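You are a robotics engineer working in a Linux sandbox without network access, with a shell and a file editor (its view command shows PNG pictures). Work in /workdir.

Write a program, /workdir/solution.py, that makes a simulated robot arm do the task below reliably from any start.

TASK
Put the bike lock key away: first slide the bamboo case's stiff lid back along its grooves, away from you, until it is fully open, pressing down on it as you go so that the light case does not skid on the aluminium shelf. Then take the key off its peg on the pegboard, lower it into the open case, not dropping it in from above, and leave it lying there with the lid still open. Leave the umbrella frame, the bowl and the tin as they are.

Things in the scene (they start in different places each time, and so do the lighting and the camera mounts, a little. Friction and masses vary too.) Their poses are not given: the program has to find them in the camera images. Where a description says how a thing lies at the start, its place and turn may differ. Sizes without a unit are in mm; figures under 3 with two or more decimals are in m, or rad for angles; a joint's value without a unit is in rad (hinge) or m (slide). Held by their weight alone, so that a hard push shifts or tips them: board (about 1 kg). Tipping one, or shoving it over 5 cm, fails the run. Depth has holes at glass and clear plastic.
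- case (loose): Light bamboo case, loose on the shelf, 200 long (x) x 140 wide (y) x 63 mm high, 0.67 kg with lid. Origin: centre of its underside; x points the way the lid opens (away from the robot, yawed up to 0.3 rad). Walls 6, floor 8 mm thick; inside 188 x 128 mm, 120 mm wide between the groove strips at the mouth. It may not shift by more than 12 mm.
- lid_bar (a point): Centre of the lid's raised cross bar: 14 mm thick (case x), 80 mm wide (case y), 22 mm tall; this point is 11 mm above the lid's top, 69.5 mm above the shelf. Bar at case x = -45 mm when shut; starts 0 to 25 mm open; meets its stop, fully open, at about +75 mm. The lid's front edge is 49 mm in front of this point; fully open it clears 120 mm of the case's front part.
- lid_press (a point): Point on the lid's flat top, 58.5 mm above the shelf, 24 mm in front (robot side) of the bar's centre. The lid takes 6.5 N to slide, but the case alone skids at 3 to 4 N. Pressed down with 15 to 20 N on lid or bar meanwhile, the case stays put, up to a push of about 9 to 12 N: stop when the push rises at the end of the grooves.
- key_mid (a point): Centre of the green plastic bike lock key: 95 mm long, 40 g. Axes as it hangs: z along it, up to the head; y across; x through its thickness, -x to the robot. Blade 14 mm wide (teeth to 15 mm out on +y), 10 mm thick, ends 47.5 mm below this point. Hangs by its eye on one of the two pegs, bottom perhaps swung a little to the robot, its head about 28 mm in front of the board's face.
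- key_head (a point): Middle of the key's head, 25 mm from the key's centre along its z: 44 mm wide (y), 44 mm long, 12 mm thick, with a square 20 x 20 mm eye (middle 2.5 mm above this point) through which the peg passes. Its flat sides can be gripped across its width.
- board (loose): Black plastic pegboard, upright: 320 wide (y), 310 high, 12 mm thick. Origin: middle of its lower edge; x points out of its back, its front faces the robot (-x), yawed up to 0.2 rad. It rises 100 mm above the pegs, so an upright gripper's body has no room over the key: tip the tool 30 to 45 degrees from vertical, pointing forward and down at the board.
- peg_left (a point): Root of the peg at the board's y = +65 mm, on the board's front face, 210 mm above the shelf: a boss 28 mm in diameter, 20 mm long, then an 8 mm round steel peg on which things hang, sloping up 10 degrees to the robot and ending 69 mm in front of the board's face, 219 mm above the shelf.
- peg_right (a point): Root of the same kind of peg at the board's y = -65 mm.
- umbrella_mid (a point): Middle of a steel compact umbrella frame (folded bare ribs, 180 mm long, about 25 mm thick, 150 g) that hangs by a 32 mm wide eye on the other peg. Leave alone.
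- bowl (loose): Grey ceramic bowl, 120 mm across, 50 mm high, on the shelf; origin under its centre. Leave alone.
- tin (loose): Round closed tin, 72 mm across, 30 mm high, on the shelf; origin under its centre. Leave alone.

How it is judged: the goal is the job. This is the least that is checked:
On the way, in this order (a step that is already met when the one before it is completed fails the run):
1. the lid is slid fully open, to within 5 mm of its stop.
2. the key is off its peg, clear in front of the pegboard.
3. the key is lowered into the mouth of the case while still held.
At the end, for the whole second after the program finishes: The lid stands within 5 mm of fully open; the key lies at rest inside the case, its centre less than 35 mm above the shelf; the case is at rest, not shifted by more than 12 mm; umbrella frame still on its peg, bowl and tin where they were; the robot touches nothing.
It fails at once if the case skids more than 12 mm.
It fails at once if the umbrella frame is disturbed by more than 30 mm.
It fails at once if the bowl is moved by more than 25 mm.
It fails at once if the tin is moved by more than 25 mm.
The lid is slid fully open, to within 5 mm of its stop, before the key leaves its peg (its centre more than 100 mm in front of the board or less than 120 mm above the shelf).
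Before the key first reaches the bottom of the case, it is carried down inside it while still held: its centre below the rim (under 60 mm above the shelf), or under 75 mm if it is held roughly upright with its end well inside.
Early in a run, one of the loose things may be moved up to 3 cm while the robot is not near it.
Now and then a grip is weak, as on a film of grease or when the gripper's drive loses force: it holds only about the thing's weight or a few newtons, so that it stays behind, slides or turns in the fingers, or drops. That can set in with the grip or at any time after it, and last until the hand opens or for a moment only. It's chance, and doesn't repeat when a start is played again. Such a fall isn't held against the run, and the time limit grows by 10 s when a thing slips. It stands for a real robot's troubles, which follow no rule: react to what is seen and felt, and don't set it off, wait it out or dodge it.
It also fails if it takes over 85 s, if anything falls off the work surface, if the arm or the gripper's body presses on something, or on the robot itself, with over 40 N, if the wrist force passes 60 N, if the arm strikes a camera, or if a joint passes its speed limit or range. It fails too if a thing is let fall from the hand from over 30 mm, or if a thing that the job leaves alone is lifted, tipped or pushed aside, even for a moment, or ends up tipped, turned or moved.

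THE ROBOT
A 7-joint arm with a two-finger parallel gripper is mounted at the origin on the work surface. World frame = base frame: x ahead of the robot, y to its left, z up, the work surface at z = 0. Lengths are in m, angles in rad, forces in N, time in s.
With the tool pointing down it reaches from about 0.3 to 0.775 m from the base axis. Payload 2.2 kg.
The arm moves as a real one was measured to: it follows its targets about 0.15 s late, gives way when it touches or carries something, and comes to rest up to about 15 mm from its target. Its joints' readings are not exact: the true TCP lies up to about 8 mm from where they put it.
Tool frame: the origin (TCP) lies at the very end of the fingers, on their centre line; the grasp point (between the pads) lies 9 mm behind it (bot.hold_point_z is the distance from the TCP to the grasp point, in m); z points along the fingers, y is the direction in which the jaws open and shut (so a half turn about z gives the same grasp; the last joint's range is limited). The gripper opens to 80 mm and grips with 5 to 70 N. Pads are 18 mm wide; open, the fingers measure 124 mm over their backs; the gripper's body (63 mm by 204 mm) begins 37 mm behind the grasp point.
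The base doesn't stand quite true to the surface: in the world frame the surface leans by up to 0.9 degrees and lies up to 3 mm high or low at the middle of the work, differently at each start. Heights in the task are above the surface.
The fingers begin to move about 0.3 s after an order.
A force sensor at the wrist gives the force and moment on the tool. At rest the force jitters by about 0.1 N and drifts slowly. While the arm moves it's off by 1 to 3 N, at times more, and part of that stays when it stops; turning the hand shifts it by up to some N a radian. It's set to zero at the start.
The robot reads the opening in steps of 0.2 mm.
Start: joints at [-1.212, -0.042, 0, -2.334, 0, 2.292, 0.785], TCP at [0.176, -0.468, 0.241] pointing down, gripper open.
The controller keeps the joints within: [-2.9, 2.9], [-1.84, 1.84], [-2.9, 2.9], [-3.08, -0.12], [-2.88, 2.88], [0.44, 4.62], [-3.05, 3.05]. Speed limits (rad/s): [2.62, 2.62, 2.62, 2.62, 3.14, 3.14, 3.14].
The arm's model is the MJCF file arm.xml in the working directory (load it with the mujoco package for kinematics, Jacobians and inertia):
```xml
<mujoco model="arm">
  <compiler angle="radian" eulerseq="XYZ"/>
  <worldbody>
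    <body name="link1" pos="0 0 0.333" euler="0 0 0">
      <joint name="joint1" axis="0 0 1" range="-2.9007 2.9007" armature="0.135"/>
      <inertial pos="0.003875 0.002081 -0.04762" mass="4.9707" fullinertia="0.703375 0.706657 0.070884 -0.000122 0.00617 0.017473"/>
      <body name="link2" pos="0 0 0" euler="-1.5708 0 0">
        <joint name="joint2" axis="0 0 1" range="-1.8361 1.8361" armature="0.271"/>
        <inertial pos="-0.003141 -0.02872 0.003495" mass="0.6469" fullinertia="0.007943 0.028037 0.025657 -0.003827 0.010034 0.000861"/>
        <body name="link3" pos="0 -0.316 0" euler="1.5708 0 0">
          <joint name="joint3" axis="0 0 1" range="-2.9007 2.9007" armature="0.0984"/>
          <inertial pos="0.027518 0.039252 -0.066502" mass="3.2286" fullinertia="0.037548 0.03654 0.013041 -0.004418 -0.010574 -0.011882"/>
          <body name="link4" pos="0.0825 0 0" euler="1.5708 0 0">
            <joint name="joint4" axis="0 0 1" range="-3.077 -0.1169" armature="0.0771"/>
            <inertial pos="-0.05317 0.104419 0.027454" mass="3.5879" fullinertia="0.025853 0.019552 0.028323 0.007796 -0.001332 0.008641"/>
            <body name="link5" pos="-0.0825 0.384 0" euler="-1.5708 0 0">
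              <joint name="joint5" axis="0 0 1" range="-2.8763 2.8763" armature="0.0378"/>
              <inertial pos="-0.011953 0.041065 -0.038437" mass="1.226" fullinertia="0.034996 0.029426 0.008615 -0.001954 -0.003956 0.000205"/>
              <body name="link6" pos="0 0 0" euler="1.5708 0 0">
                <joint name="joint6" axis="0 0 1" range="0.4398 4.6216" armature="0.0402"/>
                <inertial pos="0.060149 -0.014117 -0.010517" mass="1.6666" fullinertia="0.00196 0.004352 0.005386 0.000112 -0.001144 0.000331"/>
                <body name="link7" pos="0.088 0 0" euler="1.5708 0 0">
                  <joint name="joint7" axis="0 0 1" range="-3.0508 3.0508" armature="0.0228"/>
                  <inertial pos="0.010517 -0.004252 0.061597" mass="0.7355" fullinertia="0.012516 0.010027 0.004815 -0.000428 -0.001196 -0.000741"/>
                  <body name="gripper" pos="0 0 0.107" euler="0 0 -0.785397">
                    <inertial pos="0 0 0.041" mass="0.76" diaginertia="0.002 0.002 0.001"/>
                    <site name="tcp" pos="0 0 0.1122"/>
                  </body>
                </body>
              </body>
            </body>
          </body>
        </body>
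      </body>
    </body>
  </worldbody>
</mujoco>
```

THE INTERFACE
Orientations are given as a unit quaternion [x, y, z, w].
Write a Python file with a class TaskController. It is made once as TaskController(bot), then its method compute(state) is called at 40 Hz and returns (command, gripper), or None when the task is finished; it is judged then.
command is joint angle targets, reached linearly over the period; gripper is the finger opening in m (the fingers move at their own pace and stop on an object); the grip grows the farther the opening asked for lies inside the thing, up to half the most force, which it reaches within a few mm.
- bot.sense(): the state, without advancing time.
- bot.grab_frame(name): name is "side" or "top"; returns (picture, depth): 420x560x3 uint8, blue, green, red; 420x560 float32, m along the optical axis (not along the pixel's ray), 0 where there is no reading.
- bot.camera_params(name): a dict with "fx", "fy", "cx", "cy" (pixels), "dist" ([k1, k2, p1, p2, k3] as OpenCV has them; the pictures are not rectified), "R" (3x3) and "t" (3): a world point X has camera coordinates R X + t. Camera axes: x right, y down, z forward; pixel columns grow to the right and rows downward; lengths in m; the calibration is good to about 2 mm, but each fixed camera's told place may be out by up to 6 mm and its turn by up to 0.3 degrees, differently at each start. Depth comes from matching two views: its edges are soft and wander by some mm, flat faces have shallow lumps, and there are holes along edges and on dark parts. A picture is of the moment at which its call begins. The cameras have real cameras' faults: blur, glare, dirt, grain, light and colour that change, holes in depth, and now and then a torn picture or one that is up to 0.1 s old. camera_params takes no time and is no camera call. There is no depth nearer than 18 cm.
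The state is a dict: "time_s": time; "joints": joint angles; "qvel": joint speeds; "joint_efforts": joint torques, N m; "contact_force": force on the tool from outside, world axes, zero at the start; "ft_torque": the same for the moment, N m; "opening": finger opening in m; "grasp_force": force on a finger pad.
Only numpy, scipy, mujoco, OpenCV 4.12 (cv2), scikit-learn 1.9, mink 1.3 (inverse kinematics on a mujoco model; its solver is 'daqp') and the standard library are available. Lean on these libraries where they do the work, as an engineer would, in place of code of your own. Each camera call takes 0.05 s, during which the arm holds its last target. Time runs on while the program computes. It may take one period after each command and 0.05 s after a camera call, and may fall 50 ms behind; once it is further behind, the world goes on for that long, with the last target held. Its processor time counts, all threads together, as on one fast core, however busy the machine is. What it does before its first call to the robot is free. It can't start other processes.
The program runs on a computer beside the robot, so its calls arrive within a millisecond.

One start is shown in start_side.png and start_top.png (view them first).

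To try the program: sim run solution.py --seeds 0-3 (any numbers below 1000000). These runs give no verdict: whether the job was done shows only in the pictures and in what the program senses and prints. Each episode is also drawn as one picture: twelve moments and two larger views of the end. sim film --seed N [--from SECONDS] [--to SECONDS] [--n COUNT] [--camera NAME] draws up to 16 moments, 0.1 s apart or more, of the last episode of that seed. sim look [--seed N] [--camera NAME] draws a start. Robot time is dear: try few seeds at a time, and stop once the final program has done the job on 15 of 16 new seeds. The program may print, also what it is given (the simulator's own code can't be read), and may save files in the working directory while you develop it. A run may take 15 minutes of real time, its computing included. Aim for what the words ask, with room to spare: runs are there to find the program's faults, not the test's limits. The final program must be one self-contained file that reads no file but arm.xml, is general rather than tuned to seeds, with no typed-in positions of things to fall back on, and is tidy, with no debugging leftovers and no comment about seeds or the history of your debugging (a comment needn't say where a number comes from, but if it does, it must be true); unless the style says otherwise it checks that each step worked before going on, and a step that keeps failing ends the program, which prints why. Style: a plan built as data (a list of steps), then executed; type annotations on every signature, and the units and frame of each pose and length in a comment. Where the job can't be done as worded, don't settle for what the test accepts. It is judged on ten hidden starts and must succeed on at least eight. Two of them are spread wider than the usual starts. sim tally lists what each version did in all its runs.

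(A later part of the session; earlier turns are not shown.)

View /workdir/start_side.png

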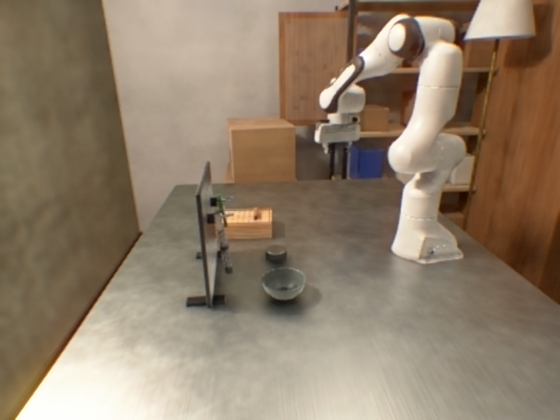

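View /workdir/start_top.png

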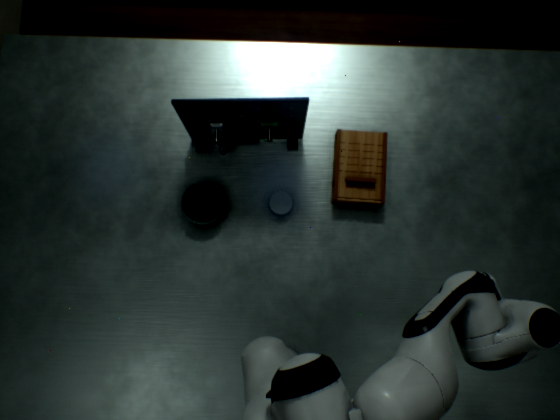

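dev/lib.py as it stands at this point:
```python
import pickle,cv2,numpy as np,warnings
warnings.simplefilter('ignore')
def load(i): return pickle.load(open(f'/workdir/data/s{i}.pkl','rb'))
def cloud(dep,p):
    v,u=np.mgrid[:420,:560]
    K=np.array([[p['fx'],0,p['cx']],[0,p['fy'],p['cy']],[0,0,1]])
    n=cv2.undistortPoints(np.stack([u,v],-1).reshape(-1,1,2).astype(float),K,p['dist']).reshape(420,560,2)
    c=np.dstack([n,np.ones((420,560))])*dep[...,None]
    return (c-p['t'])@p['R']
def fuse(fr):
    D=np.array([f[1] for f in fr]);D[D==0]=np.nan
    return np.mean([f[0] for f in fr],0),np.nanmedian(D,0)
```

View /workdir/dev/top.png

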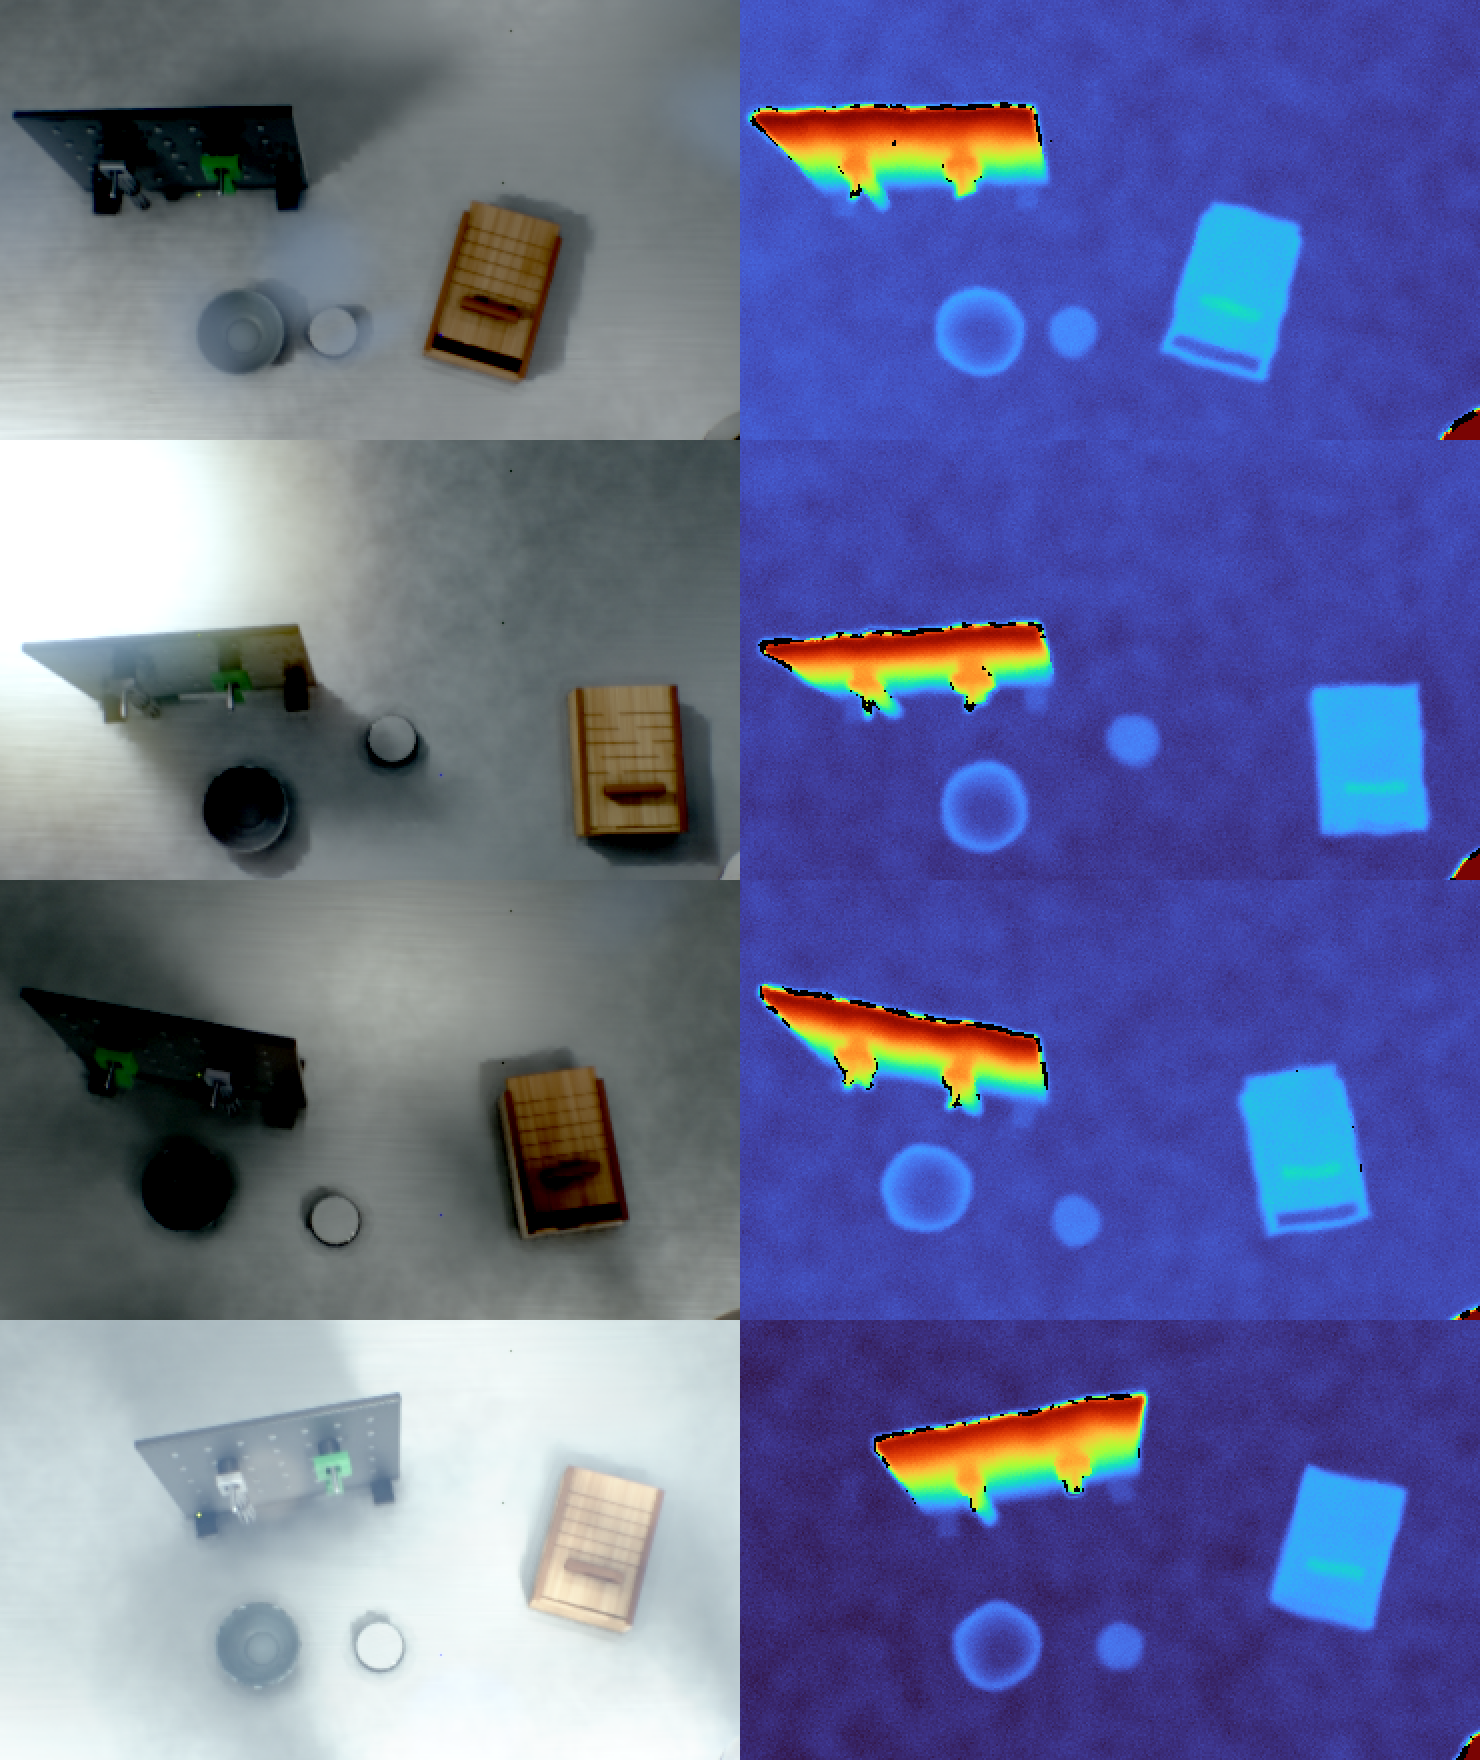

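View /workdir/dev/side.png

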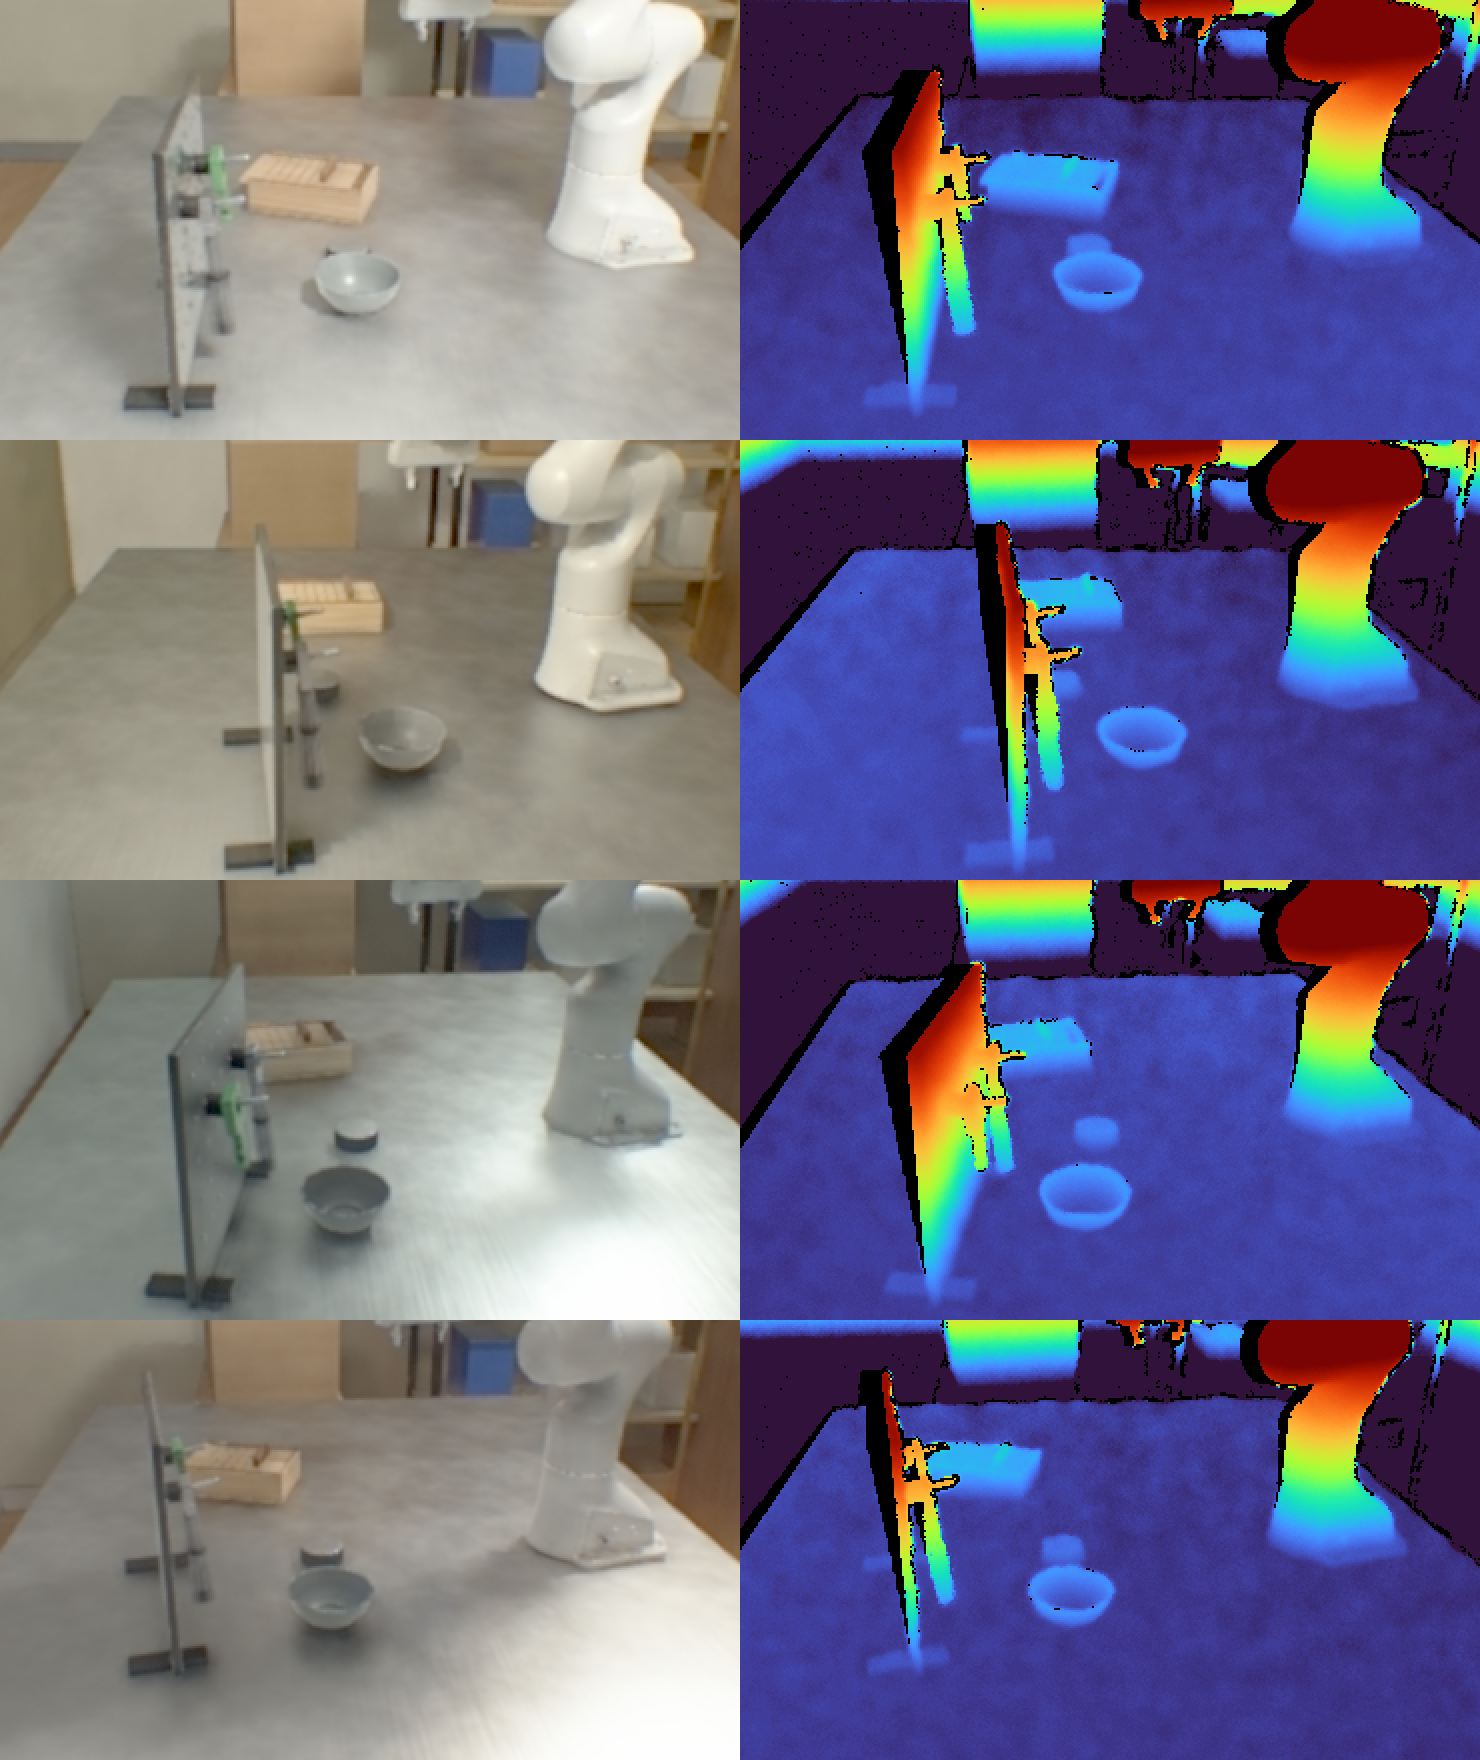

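```bash
cd /workdir; cat > dev/exp1.py <<'E'
import pickle, time, os, numpy as np, mujoco, mink
from scipy.spatial.transform import Rotation as Ro, Slerp
def tool(yaw,tilt): return (Ro.from_euler('z',yaw)*Ro.from_euler('y',-tilt)*Ro.from_euler('x',np.pi)).as_matrix()
class TaskController:
    def __init__(s, bot):
        s.m=mujoco.MjModel.from_xml_path('arm.xml'); s.c=mink.Configuration(s.m); s.d=mujoco.MjData(s.m)
        s.t=mink.FrameTask('tcp','site',1.,.3); s.p=mink.PostureTask(s.m,cost=[0,0,.02,0,0,0,0]); s.p.set_target(np.zeros(7))
        s.bot=bot; s.g=s.run(); s.log=[]; s.shots=[]; s.grip=.08
    def fk(s,q):
        s.d.qpos[:]=q; mujoco.mj_kinematics(s.m,s.d); return s.d.site_xpos[0].copy(), s.d.site_xmat[0].reshape(3,3).copy()
    def ik(s,p,R):
        s.t.set_target(mink.SE3.from_rotation_and_translation(mink.SO3.from_matrix(R),p))
        for _ in range(3): s.c.integrate_inplace(mink.solve_ik(s.c,[s.t,s.p],1.,'daqp',1e-6),1.)
        return s.c.q.copy()
    def move(s,p,R,T):
        p=np.array(p);p0,R0=s.P,s.R; sl=Slerp([0,1],Ro.from_matrix([R0,R])); n=int(T*40)
        for i in range(1,n+1):
            u=i/n;u=u**3*(10-15*u+6*u*u); s.P=p0+u*(p-p0); s.R=sl(min(u,1)).as_matrix(); yield s.ik(s.P,s.R)
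    def hold(s,T):
        for i in range(int(T*40)): yield s.c.q.copy()
    def shot(s):
        d={'st':s.st}
        for n in ('side','top'):
            d[n]=[s.bot.grab_frame(n) for _ in range(3)]; d[n+'_p']=s.bot.camera_params(n)
        d['fk']=s.fk(s.st['joints']); s.shots.append(d)
        print(s.P.round(3),((d['fk'][0]-s.P)*1e3).round(1),(s.st['joints']-s.c.q).round(4),s.st['contact_force'].round(2),s.c.q.round(2))
    def run(s):
        s.c.update(s.st['joints']); s.P,s.R=s.fk(s.st['joints']); print(s.R.round(2)); s.shot()
        for p,R,T,g in [((.40,-.25,.16),tool(0,0),2.,.0),((.45,-.05,.24),tool(0,1.2),2.,.08),((.48,.08,.24),tool(0,.7),1.5,.08),((.50,.08,.22),tool(0,.7),2,.08)]:
            s.grip=g
            yield from s.move(p,R,T); yield from s.hold(1.); s.shot()
        pickle.dump((s.log,s.shots),open('data/e1_%d.pkl'%len([f for f in os.listdir('data') if f.startswith('e1')]),'wb'))
    def compute(s, st):
        s.st=st; q=next(s.g,None)
        if q is None: return None
        s.log.append((st,q)); return q,s.grip
E
sim run dev/exp1.py --seeds 0-1; ls . pics data
```

```text
seed 0: ran (14.3 s)
  peaks (forces smoothed over 0.04 s; joint_speed as a share of its limit): {'wrist_N': 25.38, 'joint_speed': 1.0}
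  printed:
    [[ 0.35 -0.94 -0.  ]
     [-0.94 -0.35  0.  ]
     [-0.   -0.   -1.  ]]
    [ 0.176 -0.468  0.239] [0. 0. 0.] [0. 0. 0. 0. 0. 0. 0.] [0. 0. 0.] [-1.21 -0.04  0.   -2.33 -0.    2.29  0.79]
    [ 0.4  -0.25  0.16] [-3.9  2.5 -1.1] [-0.015  -0.0043  0.0149 -0.0053  0.     -0.0129  0.0157] [-3.87 -1.64 -0.3 ] [-0.56  0.04  0.   -2.49 -0.    2.53  0.23]
    [ 0.45 -0.05  0.24] [ 1.3 -1.3 -7.1] [ 0.0184  0.0272 -0.0172  0.0221 -0.0202  0.0328  0.0057] [-1.48 -1.7  -2.92] [-0.22 -0.31  0.08 -2.81  2.88  2.57 -2.16]
    [0.48 0.08 0.24] [ 0.4 -5.8 -5.1] [-0.0004  0.0237  0.0001  0.0096  0.0228  0.0249 -0.0397] [-3.2  -1.73 -1.78] [ 0.47 -0.07  0.   -2.65  1.31  3.45 -0.15]
    [0.5  0.08 0.22] [ 0.2  0.8 -0.8] [ 0.008   0.0073  0.0013  0.0086  0.0333  0.0058 -0.0414] [-2.79 -1.53 -2.1 ] [ 0.4   0.01 -0.   -2.68  0.9   3.47  0.22]
seed 1: ran (14.35 s, 0.05 s of it while the program computed)
  peaks (forces smoothed over 0.04 s; joint_speed as a share of its limit): {'wrist_N': 25.39, 'joint_speed': 1.0}
  printed:
    [[ 0.35 -0.94 -0.  ]
     [-0.94 -0.35  0.  ]
     [-0.   -0.   -1.  ]]
    [ 0.176 -0.468  0.239] [0. 0. 0.] [0. 0. 0. 0. 0. 0. 0.] [0. 0. 0.] [-1.21 -0.04  0.   -2.33  0.    2.29  0.79]
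    [ 0.4  -0.25  0.16] [-3.9  2.5 -1.1] [-0.015  -0.0043  0.0149 -0.0053  0.     -0.0128  0.0157] [0.48 2.56 0.04] [-0.56  0.04  0.   -2.49 -0.    2.53  0.23]
    [ 0.45 -0.05  0.24] [ 1.3 -1.3 -7.1] [ 0.0184  0.0272 -0.0172  0.0221 -0.0202  0.0329  0.0057] [-2.28  2.95  0.94] [-0.22 -0.31  0.08 -2.81  2.88  2.57 -2.16]
    [0.48 0.08 0.24] [ 0.4 -5.8 -5.1] [-0.0004  0.0237  0.0001  0.0097  0.0228  0.0249 -0.0397] [-1.02  3.22  0.6 ] [ 0.47 -0.07  0.   -2.65  1.31  3.45 -0.15]
    [0.5  0.08 0.22] [ 0.2  0.8 -0.8] [ 0.008   0.0074  0.0013  0.0086  0.0333  0.0058 -0.0414] [-0.8   2.74  1.27] [ 0.4   0.01 -0.   -2.68  0.9   3.47  0.22]
seed 0 drawn, picture: /workdir/pics/film_16_0.png
seed 1 drawn, picture: /workdir/pics/film_16_1.png
2 run
.:
arm.xml
data
dev
pics
start_side.png
start_top.png

data:
e1_0.pkl
e1_1.pkl
s0.pkl
s1.pkl
s10.pkl
s11.pkl
s2.pkl
s3.pkl
s4.pkl
s5.pkl
s6.pkl
s7.pkl
s8.pkl
s9.pkl

pics:
film_16_0.png
film_16_1.png
```

```bash
cd /workdir; python - <<'E'
import sys;sys.path.insert(0,'dev')
from lib import *
log,shots=pickle.load(open('data/e1_1.pkl','rb'))
def proj(X,p):
    K=np.array([[p['fx'],0,p['cx']],[0,p['fy'],p['cy']],[0,0,1]])
    return cv2.projectPoints(np.array(X,float).reshape(-1,3),cv2.Rodrigues(p['R'])[0],p['t'],K,p['dist'])[0].reshape(-1,2)
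rows=[]
for d in shots:
    r=[]
    for cam in('top','side'):
        im,dep=fuse(d[cam]);p=d[cam+'_p'];P,R=d['fk']
        u,v=proj(P-R[:,2]*.04,p)[0].astype(int);sl=np.s_[v:v+120,u:u+120]
        z=(cloud(dep,p)-P)@R[:,2];c=cv2.applyColorMap(np.uint8(np.clip(np.nan_to_num(-z+.03,nan=-1)/.2,0,1)*255),cv2.COLORMAP_TURBO);c[np.isnan(z)]=0
        g=np.uint8((im/255)**.8*255)
        for a in(g,c):
            a=cv2.copyMakeBorder(a,60,160,60,160,0)[sl]
            a=cv2.resize(a,None,fx=3,fy=3,interpolation=cv2.INTER_CUBIC)
            x=(proj(P,p)[0]-[u,v]+60.5)*3;cv2.circle(a,tuple(x.astype(int)),2,(0,0,255),-1);r.append(a)
    rows.append(np.hstack(r))
cv2.imwrite('dev/a.png',np.vstack(rows))
E
python -c "import matplotlib"
```

View /workdir/dev/a.png

View /workdir/pics/film_16_1.png

```text
Traceback (most recent call last):
  File "<string>", line 1, in <module>
    import matplotlib
ModuleNotFoundError: No module named 'matplotlib'
```

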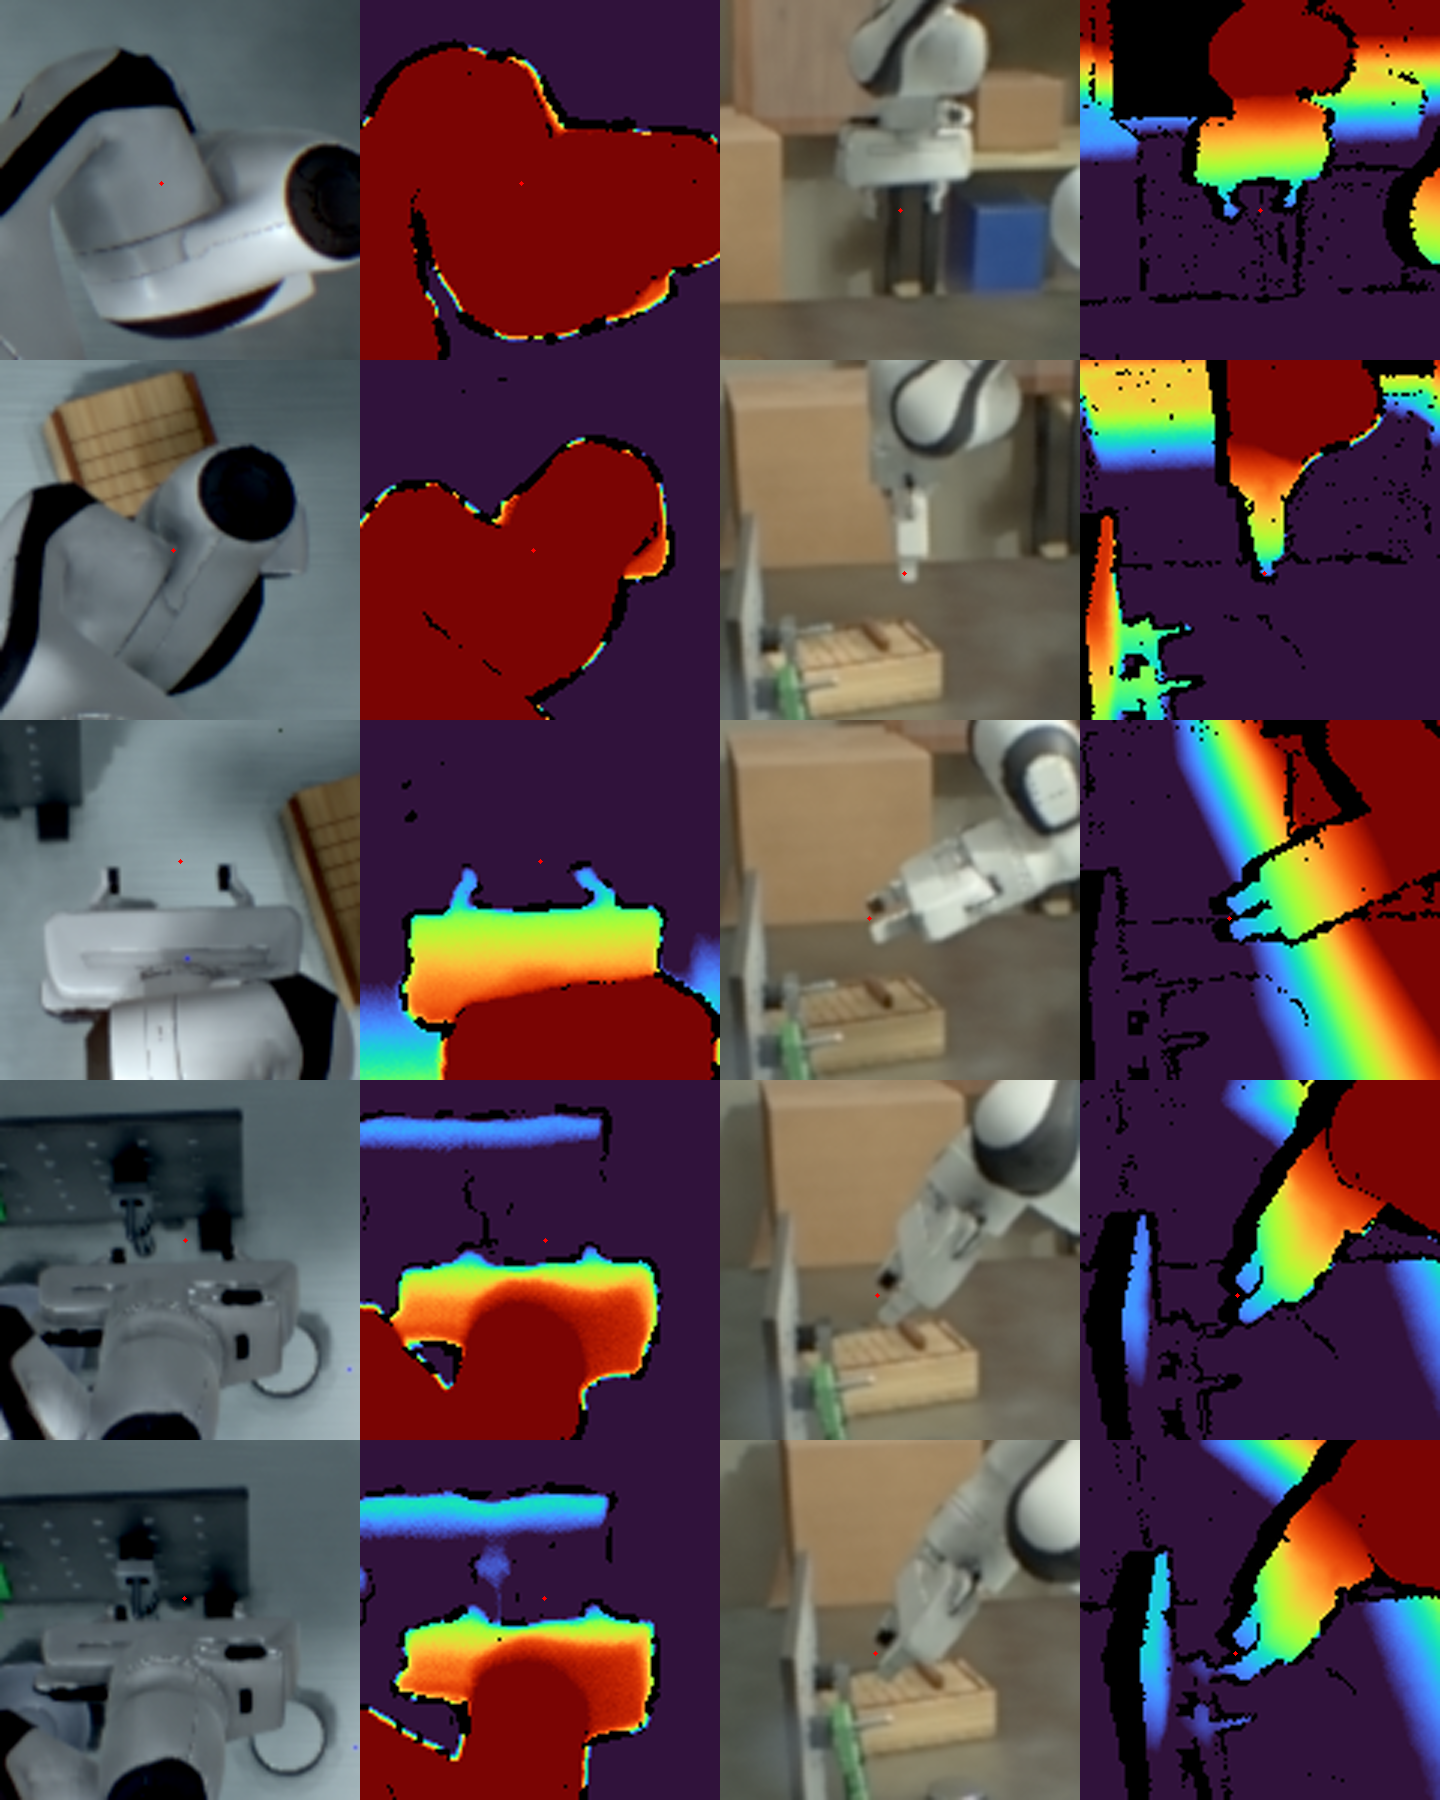

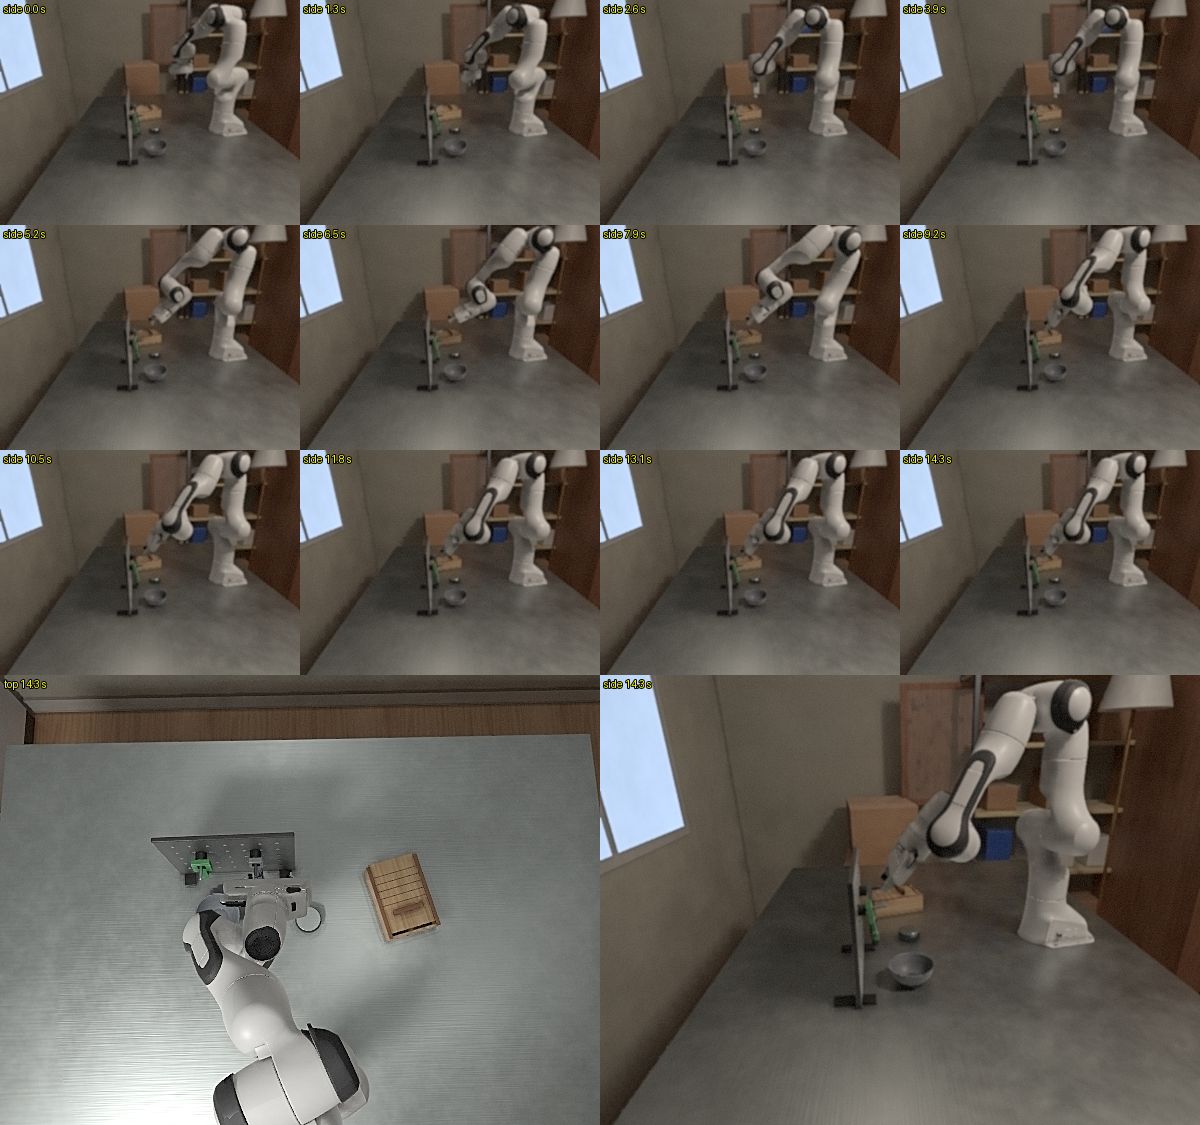

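```bash
cd /workdir; cat > dev/plot.py <<'E'
import cv2,numpy as np
C=[(0,0,220),(0,160,0),(220,0,0),(0,160,200),(200,0,200),(160,160,0),(0,0,0)]
def plot(fn,t,panels,W=1400,H=220):
    out=[];t=np.array(t)
    for name,Y in panels:
        Y=np.array(Y,float).reshape(len(t),-1);im=np.full((H,W,3),255,np.uint8);lo,hi=np.nanmin(Y),np.nanmax(Y)+1e-9
        X=(t-t[0])/(t[-1]-t[0])*(W-70)+60;f=lambda y:H-15-(y-lo)/(hi-lo)*(H-30)
        st=10**np.floor(np.log10((hi-lo)/2.5)); st*=(5 if (hi-lo)/st>20 else 2 if (hi-lo)/st>9 else 1)
        for y in np.arange(np.ceil(lo/st)*st,hi,st):
            cv2.line(im,(60,int(f(y))),(W,int(f(y))),(220,)*3);cv2.putText(im,'%.4g'%round(y,6),(2,int(f(y))+4),0,.4,(0,0,0))
        for s in range(int(t[0])+1,int(t[-1])+1):
            x=int(np.interp(s,t,X));cv2.line(im,(x,0),(x,H),(230,)*3);cv2.putText(im,str(s),(x,H-2),0,.35,(0,0,0))
        for k in range(Y.shape[1]): cv2.polylines(im,[np.int32(np.c_[X,f(np.nan_to_num(Y[:,k]))])],False,C[k%7],1,cv2.LINE_AA)
        cv2.putText(im,name,(70,14),0,.5,(0,0,0));out.append(im)
    cv2.imwrite(fn,np.vstack(out))
E
python - <<'E'
import sys;sys.path.insert(0,'dev')
from lib import *;from plot import plot
import mujoco
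np.set_printoptions(precision=3,suppress=True,linewidth=150)
log,shots=pickle.load(open('data/e1_1.pkl','rb'))
m=mujoco.MjModel.from_xml_path('arm.xml');d=mujoco.MjData(m)
t=np.array([s['time_s'] for s,_ in log]);Q=np.array([s['joints'] for s,_ in log]);V=np.array([s['qvel'] for s,_ in log]);U=np.array([q for _,q in log]);T=np.array([s['joint_efforts'] for s,_ in log]);F=np.array([s['contact_force'] for s,_ in log])
G=[];Js=[]
for q in Q:
    d.qpos[:]=q;mujoco.mj_forward(m,d);G.append(d.qfrc_bias.copy());J=np.zeros((6,7));mujoco.mj_jacSite(m,d,J[:3],J[3:],0);Js.append(J)
G=np.array(G)
plot('dev/a.png',t,[('err',np.clip(U-Q,-.08,.08)),('vel',np.clip(V,-.6,.6)),('tau-g',np.clip(T-G,-4,4)),('F',np.clip(F,-6,6)),('open',[s['opening'] for s,_ in log])])
for lag in (1,2,3):
  A=[];b=[]
  for i in range(5,len(t)):
    if np.abs(V[i]).max()>.8 or t[i]-t[i-4]>.11: continue
    e=U[i-lag]-Q[i];J=Js[i];v=V[i]
    A.append(np.c_[np.diag(e),J[:3].T@J[:3]@e,J[3:].T@J[3:]@e,-np.diag(v),-J[:3].T@J[:3]@v,-J[3:].T@J[3:]@v,np.eye(7)]);b.append(T[i]-G[i])
  A=np.vstack(A);b=np.hstack(b);x=np.linalg.lstsq(A,b)[0];print(lag,x,np.std(A@x-b),np.std(b))
E
```

View /workdir/dev/a.png

```text
1 [ 2.459 51.098 -0.951 -4.524 -0.194 13.839  0.119 30.069  4.185 -1.527 10.319 -1.699 -3.987 -2.456  1.318 -1.452 -0.89   0.971 -0.209 -0.172 -0.047
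  0.347 -0.094 -0.113 -0.014] 0.7075584318638789 0.9589148275228748
2 [ 3.385 55.657 -1.233 -4.901 -0.037 16.098  0.089 27.418  5.529 -1.387 10.547 -1.721 -3.933 -2.456  1.543 -1.434 -2.138  1.114 -0.199 -0.089 -0.044
  0.325 -0.101 -0.078 -0.024] 0.7009657905558648 0.9589148275228748
3 [ 10.117  59.206  -6.069 -12.117  -0.226  20.966   0.232  69.3     3.563  -0.634  10.292  -2.366  -5.143  -2.452   2.014  -1.462   1.097   0.701
  -0.17   -0.007  -0.056   0.236  -0.087  -0.04   -0.016] 0.6854949643199664 0.9589148275228748
```

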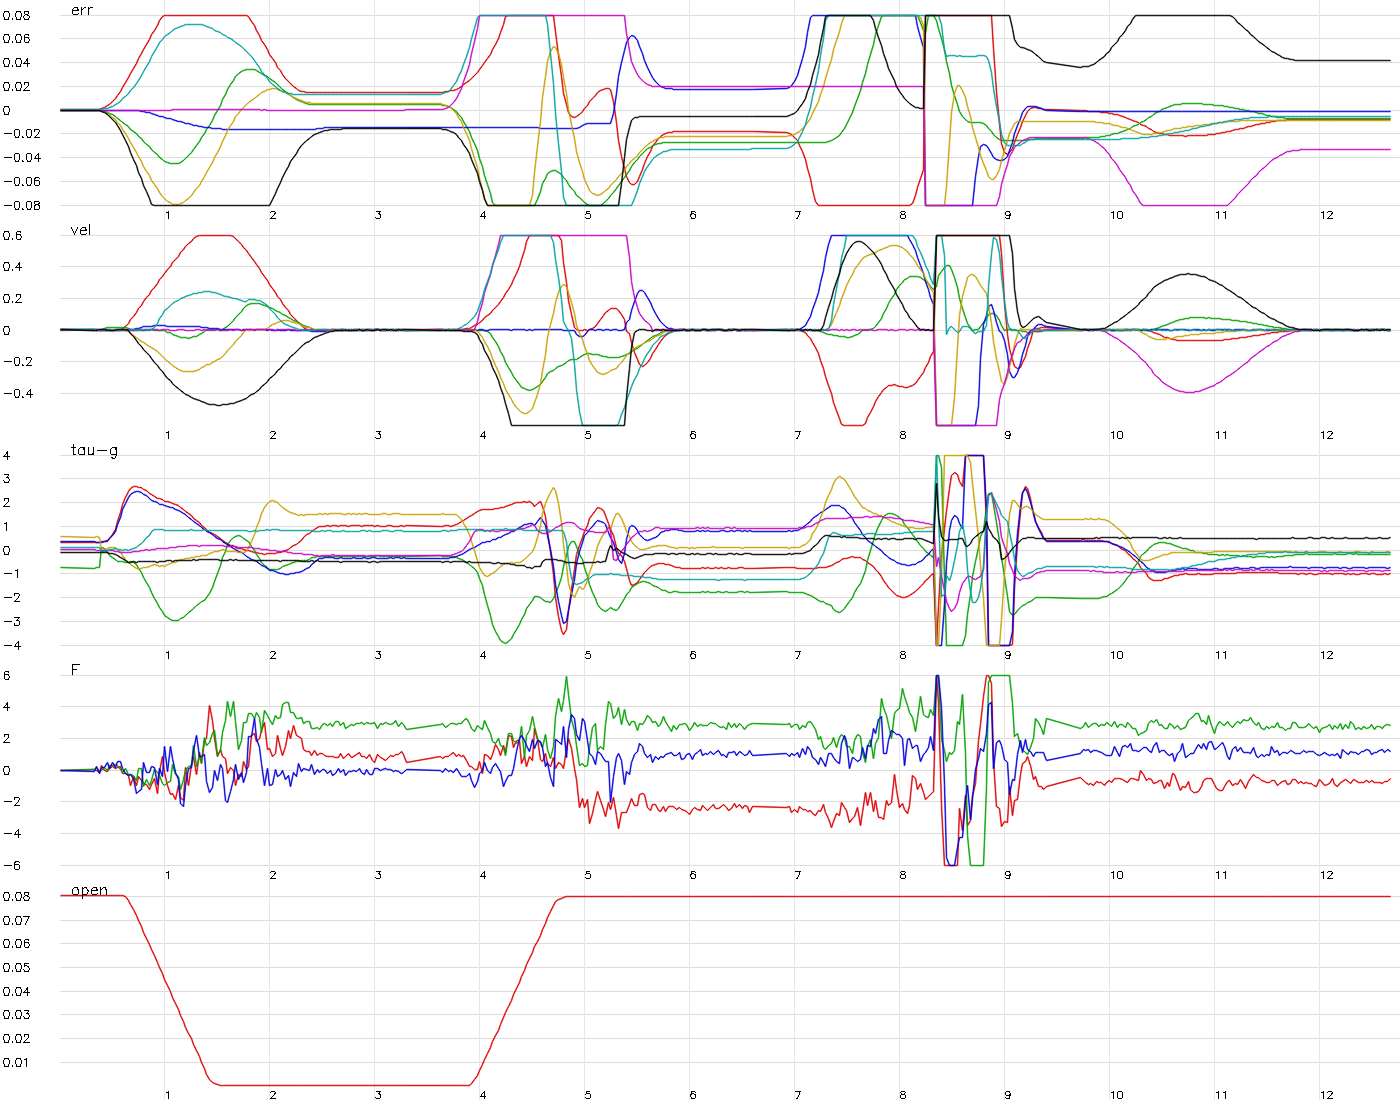

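```bash
cd /workdir; python - <<'E'
import sys;sys.path.insert(0,'dev')
from lib import *;from plot import plot
import mujoco
np.set_printoptions(precision=2,suppress=True,linewidth=170)
log,shots=pickle.load(open('data/e1_1.pkl','rb'))
m=mujoco.MjModel.from_xml_path('arm.xml');d=mujoco.MjData(m)
t=np.array([s['time_s'] for s,_ in log]);Q=np.array([s['joints'] for s,_ in log]);V=np.array([s['qvel'] for s,_ in log]);U=np.array([q for _,q in log]);T=np.array([s['joint_efforts'] for s,_ in log]);F=np.array([s['contact_force'] for s,_ in log])
G=[];Js=[];Jf=[]
for q,v in zip(Q,V):
    d.qpos[:]=q;d.qvel[:]=v;mujoco.mj_forward(m,d);G.append(d.qfrc_bias.copy());J=np.zeros((6,7));mujoco.mj_jacSite(m,d,J[:3],J[3:],0);Js.append(J)
    J=np.zeros((6,7));mujoco.mj_jacBody(m,d,J[:3],J[3:],8);Jf.append(J)
G=np.array(G)
for nm,JJ in(('tcp',Js),('flange',Jf)):
 for lag in (1,2,3,4):
  A=[];b=[]
  for i in range(18,len(t)):
    if 8.1<t[i]<9.5 or np.abs(V[i]).max()>.7 or t[i]-t[i-4]>.11: continue
    e=U[i-lag]-Q[i];J=JJ[i];v=V[i]
    A.append(np.c_[np.diag(e),J[:3].T@J[:3]@e,J[3:].T@J[3:]@e,-np.diag(v),-J[:3].T@J[:3]@v,-J[3:].T@J[3:]@v,np.eye(7)]);b.append(T[i]-G[i])
  A=np.vstack(A);b=np.hstack(b);x=np.linalg.lstsq(A,b)[0];print(nm,lag,x[:9],x[9:18],x[18:],np.std(A@x-b).round(3),np.std(b).round(3))
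# friction
acc=np.gradient(V,t,axis=0);R=[]
for i in range(len(t)):
    d.qpos[:]=Q[i];d.qvel[:]=V[i];d.qacc[:]=acc[i];mujoco.mj_forward(m,d);d.qacc[:]=acc[i];r=np.zeros(7);mujoco.mj_rne(m,d,1,r);R.append(T[i]-r)
R=np.array(R);ok=(t<8.1)|(t>9.5)
for j in range(7):
    print(j,[ (np.median(R[ok&(V[:,j]>a)&(V[:,j]<b),j]).round(2)) for a,b in((-.7,-.2),(-.2,-.03),(.03,.2),(.2,.7))])
E
```

```text
tcp 1 [ 31.82  33.82  33.9   41.01  26.83  13.25   6.44 254.07  15.39] [ 5.58  6.34  5.24  7.67  4.12  1.72  1.05 23.94  2.91] [-0.16  0.13 -0.18  0.2  -0.08 -0.06 -0.11] 0.304 0.896
tcp 2 [ 36.77  36.71  42.81  50.73  30.27  13.13   6.71 275.41  17.69] [ 5.82  7.33  5.87  9.19  4.05  1.61  1.04 18.91  2.94] [-0.14  0.25 -0.16  0.2  -0.07 -0.02 -0.12] 0.272 0.896
tcp 3 [ 41.16  39.01  50.1   60.24  32.61  13.47   7.2  287.67  18.61] [ 5.63  7.75  5.68 10.2   3.65  1.47  1.   12.33  2.65] [-0.12  0.32 -0.14  0.23 -0.05  0.02 -0.13] 0.266 0.896
tcp 4 [ 44.72  40.25  53.46  67.22  33.74  14.89   8.02 291.33  17.74] [ 4.97  7.4   4.52 10.23  3.01  1.36  0.94  5.17  2.11] [-0.11  0.33 -0.12  0.28 -0.04  0.05 -0.13] 0.287 0.896
flange 1 [ 31.89  28.06  30.4   25.05  27.9   18.03   6.91 406.12  14.54] [ 5.57  4.52  4.92  5.21  4.21  2.16  0.96 43.73  2.9 ] [-0.08  0.03 -0.09  0.23 -0.06 -0.11 -0.12] 0.266 0.896
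flange 2 [ 36.42  28.2   37.97  27.2   31.45  19.49   7.3  524.62  16.62] [ 5.74  5.33  5.47  5.83  4.12  2.14  0.94 45.91  2.92] [-0.04  0.17 -0.06  0.15 -0.04 -0.08 -0.14] 0.185 0.896
flange 3 [ 40.57  27.69  44.16  27.36  33.91  20.99   7.85 663.31  17.43] [ 5.56  6.01  5.29  6.08  3.7   1.9   0.88 44.17  2.66] [ 0.    0.3  -0.02  0.06 -0.03 -0.06 -0.15] 0.099 0.896
flange 4 [ 44.18  27.17  47.01  25.16  35.13  22.86   8.66 798.07  16.61] [ 4.97  6.51  4.27  5.88  3.02  1.5   0.78 35.77  2.17] [ 0.04  0.39  0.01 -0.03 -0.02 -0.05 -0.15] 0.054 0.896
0 [np.float64(-1.0), np.float64(-1.01), np.float64(1.02), np.float64(0.91)]
1 [np.float64(-1.78), np.float64(-1.89), np.float64(-0.11), np.float64(0.28)]
2 [np.float64(nan), np.float64(-0.7), np.float64(0.86), np.float64(0.86)]
3 [np.float64(-0.19), np.float64(-0.14), np.float64(1.55), np.float64(1.65)]
4 [np.float64(-0.87), np.float64(-0.87), np.float64(0.83), np.float64(0.81)]
5 [np.float64(-1.1), np.float64(-1.2), np.float64(0.82), np.float64(0.83)]
6 [np.float64(-0.44), np.float64(-0.48), np.float64(0.49), np.float64(0.49)]
```

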